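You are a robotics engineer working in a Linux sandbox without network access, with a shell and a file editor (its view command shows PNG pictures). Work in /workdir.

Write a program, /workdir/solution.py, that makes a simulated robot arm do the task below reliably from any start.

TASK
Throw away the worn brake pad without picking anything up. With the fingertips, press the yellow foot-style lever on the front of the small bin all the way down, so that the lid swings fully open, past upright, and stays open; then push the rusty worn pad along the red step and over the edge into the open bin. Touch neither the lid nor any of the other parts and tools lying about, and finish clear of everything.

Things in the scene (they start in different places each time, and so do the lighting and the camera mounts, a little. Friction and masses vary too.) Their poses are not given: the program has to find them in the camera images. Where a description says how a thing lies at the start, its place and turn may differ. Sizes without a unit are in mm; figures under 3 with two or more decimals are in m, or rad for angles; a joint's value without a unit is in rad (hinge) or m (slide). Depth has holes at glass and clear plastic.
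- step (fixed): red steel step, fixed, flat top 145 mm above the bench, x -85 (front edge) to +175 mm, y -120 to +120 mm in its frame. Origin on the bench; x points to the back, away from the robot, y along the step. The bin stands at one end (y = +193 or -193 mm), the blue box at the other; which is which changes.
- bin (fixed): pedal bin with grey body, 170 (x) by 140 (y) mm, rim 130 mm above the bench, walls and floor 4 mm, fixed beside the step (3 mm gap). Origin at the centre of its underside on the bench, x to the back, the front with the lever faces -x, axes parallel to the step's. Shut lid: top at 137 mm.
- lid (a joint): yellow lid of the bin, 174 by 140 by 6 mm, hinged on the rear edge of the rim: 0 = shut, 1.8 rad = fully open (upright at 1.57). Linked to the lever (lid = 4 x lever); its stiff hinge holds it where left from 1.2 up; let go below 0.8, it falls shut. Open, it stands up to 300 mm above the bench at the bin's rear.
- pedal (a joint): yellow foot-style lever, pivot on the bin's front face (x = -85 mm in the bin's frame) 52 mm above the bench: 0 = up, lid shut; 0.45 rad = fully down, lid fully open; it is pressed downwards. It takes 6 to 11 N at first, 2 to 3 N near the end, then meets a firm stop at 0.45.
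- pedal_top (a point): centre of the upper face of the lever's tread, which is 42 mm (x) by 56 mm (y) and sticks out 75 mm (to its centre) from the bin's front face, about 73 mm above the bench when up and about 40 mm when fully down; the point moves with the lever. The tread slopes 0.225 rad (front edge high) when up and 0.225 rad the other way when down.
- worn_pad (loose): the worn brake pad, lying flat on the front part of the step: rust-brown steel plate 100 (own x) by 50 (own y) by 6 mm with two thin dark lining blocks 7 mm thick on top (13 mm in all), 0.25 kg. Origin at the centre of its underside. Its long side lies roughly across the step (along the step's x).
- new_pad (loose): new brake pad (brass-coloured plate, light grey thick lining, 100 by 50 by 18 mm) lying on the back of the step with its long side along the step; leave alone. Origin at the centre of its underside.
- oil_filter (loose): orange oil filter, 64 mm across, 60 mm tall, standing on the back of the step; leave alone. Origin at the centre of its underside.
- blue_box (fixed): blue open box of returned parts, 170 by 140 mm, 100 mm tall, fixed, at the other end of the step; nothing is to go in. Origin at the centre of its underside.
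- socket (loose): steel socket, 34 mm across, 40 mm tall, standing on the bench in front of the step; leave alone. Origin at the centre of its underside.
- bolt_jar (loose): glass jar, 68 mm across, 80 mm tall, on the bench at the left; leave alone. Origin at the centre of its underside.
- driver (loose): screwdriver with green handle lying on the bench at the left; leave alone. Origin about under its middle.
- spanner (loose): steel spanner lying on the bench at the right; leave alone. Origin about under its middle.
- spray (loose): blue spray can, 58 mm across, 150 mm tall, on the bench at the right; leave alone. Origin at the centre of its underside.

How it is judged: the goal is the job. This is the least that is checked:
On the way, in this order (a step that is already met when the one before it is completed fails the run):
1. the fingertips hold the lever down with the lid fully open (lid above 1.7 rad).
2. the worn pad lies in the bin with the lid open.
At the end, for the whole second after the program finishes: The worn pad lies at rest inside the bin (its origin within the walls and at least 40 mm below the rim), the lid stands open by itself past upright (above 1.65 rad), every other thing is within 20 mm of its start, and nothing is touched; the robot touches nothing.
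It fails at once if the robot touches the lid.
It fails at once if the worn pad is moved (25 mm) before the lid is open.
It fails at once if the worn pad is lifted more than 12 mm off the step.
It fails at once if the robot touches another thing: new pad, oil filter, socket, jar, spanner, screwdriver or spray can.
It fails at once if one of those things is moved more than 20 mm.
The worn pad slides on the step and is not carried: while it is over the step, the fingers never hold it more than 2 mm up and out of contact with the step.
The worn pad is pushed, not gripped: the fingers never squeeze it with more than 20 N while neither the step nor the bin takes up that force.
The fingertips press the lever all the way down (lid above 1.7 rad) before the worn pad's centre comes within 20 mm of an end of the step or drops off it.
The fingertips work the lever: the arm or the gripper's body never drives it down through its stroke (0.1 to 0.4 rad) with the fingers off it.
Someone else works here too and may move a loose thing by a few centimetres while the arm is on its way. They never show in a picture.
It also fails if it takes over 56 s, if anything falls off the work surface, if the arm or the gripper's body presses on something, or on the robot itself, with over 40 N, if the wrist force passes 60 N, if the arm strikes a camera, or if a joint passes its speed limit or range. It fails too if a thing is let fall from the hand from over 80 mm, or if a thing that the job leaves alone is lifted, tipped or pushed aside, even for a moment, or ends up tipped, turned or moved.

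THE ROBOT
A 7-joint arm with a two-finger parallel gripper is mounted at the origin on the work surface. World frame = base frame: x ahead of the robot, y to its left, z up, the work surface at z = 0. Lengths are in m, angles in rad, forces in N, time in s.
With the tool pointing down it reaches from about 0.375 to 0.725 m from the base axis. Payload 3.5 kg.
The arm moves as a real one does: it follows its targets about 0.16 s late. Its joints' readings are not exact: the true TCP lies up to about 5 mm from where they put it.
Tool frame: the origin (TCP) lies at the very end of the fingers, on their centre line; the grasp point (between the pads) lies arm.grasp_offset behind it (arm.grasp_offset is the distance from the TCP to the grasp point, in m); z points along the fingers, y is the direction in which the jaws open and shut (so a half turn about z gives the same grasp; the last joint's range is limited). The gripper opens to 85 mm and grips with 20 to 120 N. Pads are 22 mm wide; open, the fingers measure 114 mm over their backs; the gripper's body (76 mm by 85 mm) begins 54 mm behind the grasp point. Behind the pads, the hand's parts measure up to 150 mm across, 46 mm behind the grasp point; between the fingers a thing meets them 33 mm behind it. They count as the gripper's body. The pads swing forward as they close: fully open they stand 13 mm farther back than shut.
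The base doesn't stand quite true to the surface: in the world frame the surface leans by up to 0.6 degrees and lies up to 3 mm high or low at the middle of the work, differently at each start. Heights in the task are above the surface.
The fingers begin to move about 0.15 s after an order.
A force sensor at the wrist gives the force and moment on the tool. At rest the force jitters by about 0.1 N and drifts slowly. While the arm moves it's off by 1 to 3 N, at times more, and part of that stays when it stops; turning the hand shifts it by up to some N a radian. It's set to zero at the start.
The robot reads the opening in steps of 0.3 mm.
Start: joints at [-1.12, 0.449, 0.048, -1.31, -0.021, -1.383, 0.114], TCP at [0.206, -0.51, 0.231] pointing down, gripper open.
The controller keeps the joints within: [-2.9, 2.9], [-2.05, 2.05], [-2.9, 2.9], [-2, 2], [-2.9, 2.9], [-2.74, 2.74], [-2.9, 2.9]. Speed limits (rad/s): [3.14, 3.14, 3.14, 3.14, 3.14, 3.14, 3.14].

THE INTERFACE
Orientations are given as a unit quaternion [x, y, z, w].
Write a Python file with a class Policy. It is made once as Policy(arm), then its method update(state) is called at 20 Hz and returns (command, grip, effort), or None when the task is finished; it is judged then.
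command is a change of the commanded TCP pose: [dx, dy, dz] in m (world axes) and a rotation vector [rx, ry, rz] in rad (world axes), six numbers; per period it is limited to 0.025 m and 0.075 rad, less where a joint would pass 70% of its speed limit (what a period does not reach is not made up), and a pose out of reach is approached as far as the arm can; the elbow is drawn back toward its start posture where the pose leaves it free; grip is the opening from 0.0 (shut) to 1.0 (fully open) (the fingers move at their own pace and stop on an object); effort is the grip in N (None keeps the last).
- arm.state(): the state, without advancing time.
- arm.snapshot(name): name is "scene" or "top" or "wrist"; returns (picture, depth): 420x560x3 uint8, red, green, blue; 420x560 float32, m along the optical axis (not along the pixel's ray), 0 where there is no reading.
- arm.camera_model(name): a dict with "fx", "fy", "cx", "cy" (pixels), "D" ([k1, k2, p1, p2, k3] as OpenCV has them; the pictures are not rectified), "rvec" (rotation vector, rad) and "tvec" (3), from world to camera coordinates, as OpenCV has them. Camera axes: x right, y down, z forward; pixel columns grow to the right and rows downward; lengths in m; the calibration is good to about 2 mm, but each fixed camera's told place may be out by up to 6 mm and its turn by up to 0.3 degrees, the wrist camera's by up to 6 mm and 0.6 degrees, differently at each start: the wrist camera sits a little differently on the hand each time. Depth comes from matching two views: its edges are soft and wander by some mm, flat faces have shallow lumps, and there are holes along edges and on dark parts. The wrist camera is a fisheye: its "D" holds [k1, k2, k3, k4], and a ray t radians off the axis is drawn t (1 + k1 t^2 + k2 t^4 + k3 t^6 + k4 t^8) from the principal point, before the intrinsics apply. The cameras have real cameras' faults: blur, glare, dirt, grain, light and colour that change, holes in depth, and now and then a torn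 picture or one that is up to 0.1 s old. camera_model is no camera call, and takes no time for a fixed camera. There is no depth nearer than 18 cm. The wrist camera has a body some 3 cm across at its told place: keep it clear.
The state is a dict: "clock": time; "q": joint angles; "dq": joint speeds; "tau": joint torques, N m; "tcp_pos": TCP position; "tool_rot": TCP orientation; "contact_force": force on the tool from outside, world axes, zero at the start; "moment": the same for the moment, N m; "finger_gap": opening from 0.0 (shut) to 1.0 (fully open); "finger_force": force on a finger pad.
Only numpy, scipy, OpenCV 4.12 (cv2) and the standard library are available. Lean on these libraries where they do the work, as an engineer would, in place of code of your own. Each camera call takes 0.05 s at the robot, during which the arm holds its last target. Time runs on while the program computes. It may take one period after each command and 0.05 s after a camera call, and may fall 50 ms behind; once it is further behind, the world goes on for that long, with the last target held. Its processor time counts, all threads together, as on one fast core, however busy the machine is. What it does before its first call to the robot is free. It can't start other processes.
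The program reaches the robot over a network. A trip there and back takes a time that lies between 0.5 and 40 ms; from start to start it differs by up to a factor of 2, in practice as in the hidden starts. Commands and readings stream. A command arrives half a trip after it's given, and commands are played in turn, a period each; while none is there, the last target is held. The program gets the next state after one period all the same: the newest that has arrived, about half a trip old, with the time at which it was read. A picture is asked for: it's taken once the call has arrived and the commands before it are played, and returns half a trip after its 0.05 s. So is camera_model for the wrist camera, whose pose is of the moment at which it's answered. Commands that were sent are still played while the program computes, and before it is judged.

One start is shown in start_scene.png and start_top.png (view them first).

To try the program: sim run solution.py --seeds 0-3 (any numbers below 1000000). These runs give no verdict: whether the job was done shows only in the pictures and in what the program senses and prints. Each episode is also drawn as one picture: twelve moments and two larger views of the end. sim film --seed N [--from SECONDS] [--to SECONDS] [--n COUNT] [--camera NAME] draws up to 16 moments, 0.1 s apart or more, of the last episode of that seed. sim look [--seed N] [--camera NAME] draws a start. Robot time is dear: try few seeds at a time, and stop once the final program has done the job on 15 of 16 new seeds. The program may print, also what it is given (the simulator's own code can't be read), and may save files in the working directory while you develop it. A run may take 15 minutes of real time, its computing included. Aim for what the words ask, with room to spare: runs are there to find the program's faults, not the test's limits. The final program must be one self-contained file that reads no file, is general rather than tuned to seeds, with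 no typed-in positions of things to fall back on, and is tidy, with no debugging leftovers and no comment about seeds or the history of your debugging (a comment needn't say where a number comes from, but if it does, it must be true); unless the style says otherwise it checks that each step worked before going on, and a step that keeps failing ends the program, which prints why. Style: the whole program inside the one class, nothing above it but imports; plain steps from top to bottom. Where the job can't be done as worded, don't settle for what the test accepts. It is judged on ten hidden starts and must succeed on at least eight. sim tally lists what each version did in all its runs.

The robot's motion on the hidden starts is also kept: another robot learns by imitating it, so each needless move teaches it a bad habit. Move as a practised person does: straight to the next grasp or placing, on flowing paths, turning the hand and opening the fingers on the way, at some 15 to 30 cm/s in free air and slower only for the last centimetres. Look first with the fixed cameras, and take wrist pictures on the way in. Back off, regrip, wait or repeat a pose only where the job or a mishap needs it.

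View /workdir/start_scene.png

View /workdir/start_top.png

```bash
cd /workdir; ls -la; sim --help; sim run --help; sim look --help; sim film --help; nproc; python3 -c "import cv2,scipy,numpy;print(cv2.__version__,scipy.__version__,numpy.__version__)"; python3 -c "import matplotlib"
```

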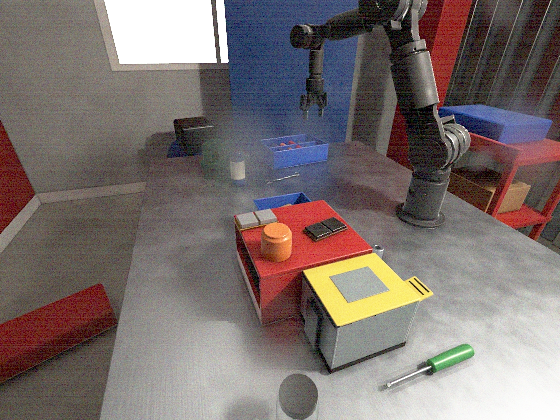

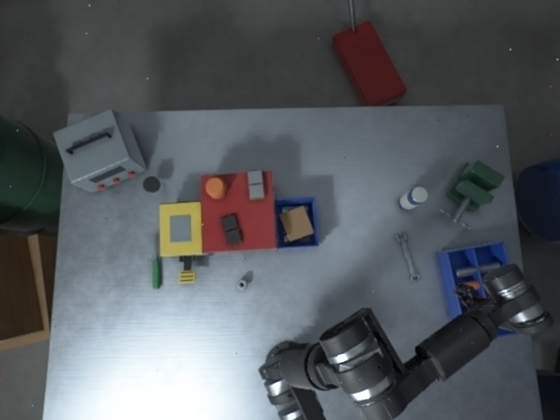

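```text
total 724
drwxr-xr-x  3 agent agent   4096 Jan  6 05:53 .
drwxr-xr-x 23 root  root    4096 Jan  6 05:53 ..
drwxr-xr-x  2 agent agent   4096 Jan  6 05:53 pics
-rw-r--r--  1 agent agent 498516 Jan  1  1970 start_scene.png
-rw-r--r--  1 agent agent 228192 Jan  1  1970 start_top.png
usage: sim [-h] {run,look,film,tally} ...

positional arguments:
  {run,look,film,tally}

options:
  -h, --help            show this help message and exit
usage: sim run [-h] [--seeds SEEDS] [--film] program

positional arguments:
  program

options:
  -h, --help     show this help message and exit
  --seeds SEEDS
  --film
usage: sim look [-h] [--seed SEED] [--camera CAMERA]

options:
  -h, --help       show this help message and exit
  --seed SEED
  --camera CAMERA
usage: sim film [-h] [--seed SEED] [--from START] [--to STOP] [--n N]
                [--camera CAMERA]

options:
  -h, --help       show this help message and exit
  --seed SEED
  --from START
  --to STOP
  --n N
  --camera CAMERA
4
4.12.0 1.16.1 2.3.5
Traceback (most recent call last):
  File "<string>", line 1, in <module>
    import matplotlib
ModuleNotFoundError: No module named 'matplotlib'
```

```bash
cd /workdir; mkdir -p data; cat > probe.py <<'E'
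import numpy as np, pickle, time, os
class Policy:
    def __init__(s, arm):
        s.arm=arm
    def update(s, st):
        a=s.arm
        d={'state':st,'go':a.grasp_offset}
        for n in ['top','scene','wrist']:
            d[n]=[a.snapshot(n) for _ in range(3 if n!='wrist' else 1)]
            d[n+'_m']=a.camera_model(n)
        k=len(os.listdir('/workdir/data'))
        pickle.dump(d,open('/workdir/data/p%d_%d.pkl'%(k,os.getpid()),'wb'))
        print(k,st,a.grasp_offset,d['top_m'],d['scene_m'],d['wrist_m'])
        return None
E
time sim run probe.py --seeds 0-5; ls data pics
```

```text
seed 0: ran (1.96 s)
  peaks (forces smoothed over 0.04 s; joint_speed as a share of its limit): {'wrist_N': 0.03, 'joint_speed': 0.0}
  printed:
    3 {'clock': 0.0, 'q': array([-1.1176247 ,  0.4489379 ,  0.05047649, -1.31237357, -0.01755956,
           -1.38233837,  0.11441617]), 'dq': array([-0.00442682, -0.00199225, -0.00349703, -0.00022067,  0.00151665,
            0.00592747,  0.00040207]), 'tau': array([-1.00594670e-01, -4.02310732e+01, -2.21748257e+00,  1.40256232e+01,
           -1.25737085e+00,  8.60955070e-04,  8.77807661e-03]), 'tcp_pos': array([ 0.20937008, -0.50788675,  0.23005376]), 'tool_rot': array([ 8.30033668e-01, -5.57707913e-01,  3.96377906e-04, -2.41588557e-03]), 'contact_force': array([0., 0., 0.]), 'moment': array([-0.00362637, -0.00234567, -0.00545464]), 'finger_force': 0.0, 'finger_gap': 1.0008196721311475} 0.0187 {'fx': 372.89000000000004, 'fy': 372.89000000000004, 'cx': 279.5, 'cy': 209.5, 'D': array([-0.05,  0.06,  0.  ,  0.  ,  0.  ]), 'rvec': array([ 2.11929713, -2.13560195,  0.1846962 ]), 'tvec': array([0.00185975, 0.55438177, 1.25374284])} {'fx': 290.6166666666667, 'fy': 290.6166666666667, 'cx': 279.5, 'cy': 209.5, 'D': array([0.0016, 0.    , 0.    , 0.    , 0.    ]), 'rvec': array([ 0.38778064,  2.61016833, -1.40703732]), 'tvec': array([ 0.50046747, -0.00392117,  1.02959287])} {'fx': 151.34583333333333, 'fy': 151.34583333333333, 'cx': 279.5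, 'cy': 209.5, 'D': array([ 0.1158, -0.0274,  0.    ,  0.    ]), 'rvec': array([-0.58997034,  3.00389268,  0.42981288]), 'tvec': array([-0.00140487,  0.49122162,  0.53139809])}
seed 1: ran (2.02 s, 0.06 s of it while the program computed)
  peaks (forces smoothed over 0.04 s; joint_speed as a share of its limit): {'wrist_N': 0.01, 'joint_speed': 0.0}
  printed:
    2 {'clock': 0.0, 'q': array([-1.12159617,  0.45128594,  0.05047536, -1.312377  , -0.02113274,
           -1.38172297,  0.11424253]), 'dq': array([-0.00319564, -0.00021671,  0.00422742,  0.00349231,  0.00196501,
            0.00283144,  0.00162717]), 'tau': array([ 2.42876743e-01, -3.26397005e+01, -2.11026365e+00,  1.40036152e+01,
           -1.51803841e+00, -4.22566524e-03,  9.34068603e-03]), 'tcp_pos': array([ 0.2064551 , -0.50942   ,  0.22896002]), 'tool_rot': array([ 0.82916153, -0.55900637, -0.00114954, -0.00130838]), 'contact_force': array([0., 0., 0.]), 'moment': array([ 0.0053827 , -0.01231536,  0.00364363]), 'finger_force': 0.0, 'finger_gap': 1.0008196721311475} 0.0187 {'fx': 372.89000000000004, 'fy': 372.89000000000004, 'cx': 279.5, 'cy': 209.5, 'D': array([-0.05,  0.06,  0.  ,  0.  ,  0.  ]), 'rvec': array([ 2.10735919, -2.15095744,  0.18583615]), 'tvec': array([0.02279083, 0.54858472, 1.27627691])} {'fx': 290.6166666666667, 'fy': 290.6166666666667, 'cx': 279.5, 'cy': 209.5, 'D': array([0.0016, 0.    , 0.    , 0.    , 0.    ]), 'rvec': array([ 0.40257709,  2.57761436, -1.4318447 ]), 'tvec': array([ 0.49769477, -0.00984435,  0.99911486])} {'fx': 151.34583333333333, 'fy': 151.34583333333333, 'cx': 279.5, 'cy': 209.5, 'D': array([ 0.1158, -0.0274,  0.    ,  0.    ]), 'rvec': array([-0.58382702,  3.00156074,  0.43049408]), 'tvec': array([-0.00381099,  0.49132183,  0.53106638])}
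seed 2: ran (1.97 s)
  peaks (forces smoothed over 0.04 s; joint_speed as a share of its limit): {'wrist_N': 0.08, 'joint_speed': 0.0}
  printed:
    1 {'clock': 0.0, 'q': array([-1.11759771,  0.45128863,  0.0504896 , -1.30997441, -0.01757425,
           -1.38311621,  0.11438569]), 'dq': array([ 0.0043069 ,  0.00123859,  0.00281801, -0.0028596 ,  0.00158344,
            0.00091643,  0.00031081]), 'tau': array([-1.81004336e-01, -3.25910144e+01, -2.08322159e+00,  1.76690784e+01,
           -1.25658301e+00, -8.86512377e-01,  2.37895594e-03]), 'tcp_pos': array([ 0.2096779 , -0.50845491,  0.22963449]), 'tool_rot': array([ 8.30039262e-01, -5.57698768e-01,  9.60692998e-05, -2.62631475e-03]), 'contact_force': array([0., 0., 0.]), 'moment': array([ 0.00135561,  0.00707232, -0.00385185]), 'finger_force': 0.0, 'finger_gap': 1.0008196721311475} 0.0187 {'fx': 372.89000000000004, 'fy': 372.89000000000004, 'cx': 279.5, 'cy': 209.5, 'D': array([-0.05,  0.06,  0.  ,  0.  ,  0.  ]), 'rvec': array([ 2.14881589, -2.11968654,  0.21311607]), 'tvec': array([-0.01054221,  0.55545307,  1.27750015])} {'fx': 290.6166666666667, 'fy': 290.6166666666667, 'cx': 279.5, 'cy': 209.5, 'D': array([0.0016, 0.    , 0.    , 0.    , 0.    ]), 'rvec': array([ 0.43266153,  2.600924  , -1.44682845]), 'tvec': array([ 0.51783887, -0.02114269,  1.02910203])} {'fx': 151.34583333333333, 'fy': 151.34583333333333, 'cx': 279.5, 'cy': 209.5, 'D': array([ 0.1158, -0.0274,  0.    ,  0.    ]), 'rvec': array([-0.58989099,  3.00351997,  0.43122912]), 'tvec': array([-0.00134788,  0.49155021,  0.53159105])}
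seed 3: ran (2.13 s, 0.16 s of it while the program computed)
  peaks (forces smoothed over 0.04 s; joint_speed as a share of its limit): {'wrist_N': 0.16, 'joint_speed': 0.0}
  printed:
    0 {'clock': 0.0, 'q': array([-1.1175604 ,  0.45129744,  0.0504442 , -1.30997296, -0.02114599,
           -1.3808071 ,  0.11445487]), 'dq': array([-0.00010846,  0.00202387, -0.00107797, -0.00148941, -0.00016398,
           -0.00250036, -0.00010737]), 'tau': array([-4.22699516e-01, -3.28362722e+01, -2.34976028e+00,  1.76331492e+01,
           -1.55635499e+00, -8.36050362e-03,  1.03504387e-02]), 'tcp_pos': array([ 0.20906297, -0.50967812,  0.229827  ]), 'tool_rot': array([ 8.30208170e-01, -5.57453152e-01,  3.08662082e-04, -5.31170727e-04]), 'contact_force': array([0., 0., 0.]), 'moment': array([-0.00358242, -0.00498021, -0.00761561]), 'finger_force': 0.0, 'finger_gap': 1.0008196721311475} 0.0187 {'fx': 372.89000000000004, 'fy': 372.89000000000004, 'cx': 279.5, 'cy': 209.5, 'D': array([-0.05,  0.06,  0.  ,  0.  ,  0.  ]), 'rvec': array([ 2.15603763, -2.10793152,  0.16266331]), 'tvec': array([0.01204688, 0.53333573, 1.28238077])} {'fx': 290.6166666666667, 'fy': 290.6166666666667, 'cx': 279.5, 'cy': 209.5, 'D': array([0.0016, 0.    , 0.    , 0.    , 0.    ]), 'rvec': array([ 0.42433811,  2.60756459, -1.4309163 ]), 'tvec': array([ 0.51708171, -0.02020627,  1.01618512])} {'fx': 151.34583333333333, 'fy': 151.34583333333333, 'cx': 279.5, 'cy': 209.5, 'D': array([ 0.1158, -0.0274,  0.    ,  0.    ]), 'rvec': array([-0.58981594,  3.00161409,  0.42549459]), 'tvec': array([-0.00344647,  0.49352655,  0.5307123 ])}
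seed 4: ran (1.97 s)
  peaks (forces smoothed over 0.04 s; joint_speed as a share of its limit): {'wrist_N': 0.02, 'joint_speed': 0.0}
  printed:
    4 {'clock': 0.0, 'q': array([-1.12159243,  0.44894676,  0.05047657, -1.31237668, -0.01752447,
           -1.38109133,  0.11429927]), 'dq': array([-1.19821516e-03, -1.98544829e-03, -1.62685318e-03,  6.09741012e-04,
            1.16532695e-03, -1.82250059e-04,  1.06818046e-05]), 'tau': array([ 1.99319311e-01, -4.03917422e+01, -2.13620935e+00,  1.40229548e+01,
           -1.25842911e+00,  3.79856541e-03,  1.14679329e-03]), 'tcp_pos': array([ 0.20755328, -0.50905799,  0.2300455 ]), 'tool_rot': array([ 0.82895588, -0.55930907,  0.00095732, -0.00214583]), 'contact_force': array([0., 0., 0.]), 'moment': array([ 0.01414536, -0.01015978,  0.01519049]), 'finger_force': 0.0, 'finger_gap': 1.0008196721311475} 0.0187 {'fx': 372.89000000000004, 'fy': 372.89000000000004, 'cx': 279.5, 'cy': 209.5, 'D': array([-0.05,  0.06,  0.  ,  0.  ,  0.  ]), 'rvec': array([ 2.13276052, -2.10763877,  0.17798704]), 'tvec': array([0.01481536, 0.55667505, 1.2765445 ])} {'fx': 290.6166666666667, 'fy': 290.6166666666667, 'cx': 279.5, 'cy': 209.5, 'D': array([0.0016, 0.    , 0.    , 0.    , 0.    ]), 'rvec': array([ 0.4431335 ,  2.55955718, -1.44820054]), 'tvec': array([ 0.48015971, -0.00736487,  1.05536198])} {'fx': 151.34583333333333, 'fy': 151.34583333333333, 'cx': 279.5, 'cy': 209.5, 'D': array([ 0.1158, -0.0274,  0.    ,  0.    ]), 'rvec': array([-0.58438374,  3.00616198,  0.42832135]), 'tvec': array([-0.00135782,  0.49204701,  0.53093397])}
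seed 5: ran (1.92 s)
  peaks (forces smoothed over 0.04 s; joint_speed as a share of its limit): {'wrist_N': 0.06, 'joint_speed': 0.0}
  printed:
    5 {'clock': 0.0, 'q': array([-1.11761171,  0.45127772,  0.05045338, -1.31237089, -0.01756391,
           -1.38307996,  0.11440454]), 'dq': array([-0.00018191, -0.00340069,  0.00135058,  0.00043136,  0.00191405,
           -0.0043765 , -0.00201027]), 'tau': array([-1.52984738e-01, -3.25128414e+01, -2.21710154e+00,  1.39862359e+01,
           -1.25628428e+00, -1.14450376e-03,  1.19631529e-02]), 'tcp_pos': array([ 0.20923135, -0.50764164,  0.22877418]), 'tool_rot': array([ 0.8300319 , -0.55770613, -0.00094704, -0.00316671]), 'contact_force': array([0., 0., 0.]), 'moment': array([-0.00119544,  0.00319983,  0.00512936]), 'finger_force': 0.0, 'finger_gap': 1.0008196721311475} 0.0187 {'fx': 372.89000000000004, 'fy': 372.89000000000004, 'cx': 279.5, 'cy': 209.5, 'D': array([-0.05,  0.06,  0.  ,  0.  ,  0.  ]), 'rvec': array([ 2.11839357, -2.15137181,  0.1922763 ]), 'tvec': array([0.00814511, 0.54338317, 1.26540193])} {'fx': 290.6166666666667, 'fy': 290.6166666666667, 'cx': 279.5, 'cy': 209.5, 'D': array([0.0016, 0.    , 0.    , 0.    , 0.    ]), 'rvec': array([ 0.33202738,  2.60134808, -1.43863184]), 'tvec': array([0.53111569, 0.03024225, 1.00105565])} {'fx': 151.34583333333333, 'fy': 151.34583333333333, 'cx': 279.5, 'cy': 209.5, 'D': array([ 0.1158, -0.0274,  0.    ,  0.    ]), 'rvec': array([-0.58959562,  3.00246402,  0.43428059]), 'tvec': array([-0.00149057,  0.49017011,  0.53150546])}
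6 run
data:
p0_892.pkl
p1_893.pkl
p2_888.pkl
p3_889.pkl
p4_2401.pkl
p5_2404.pkl

pics:

real	0m40.567s
user	0m0.036s
sys	0m0.008s
```

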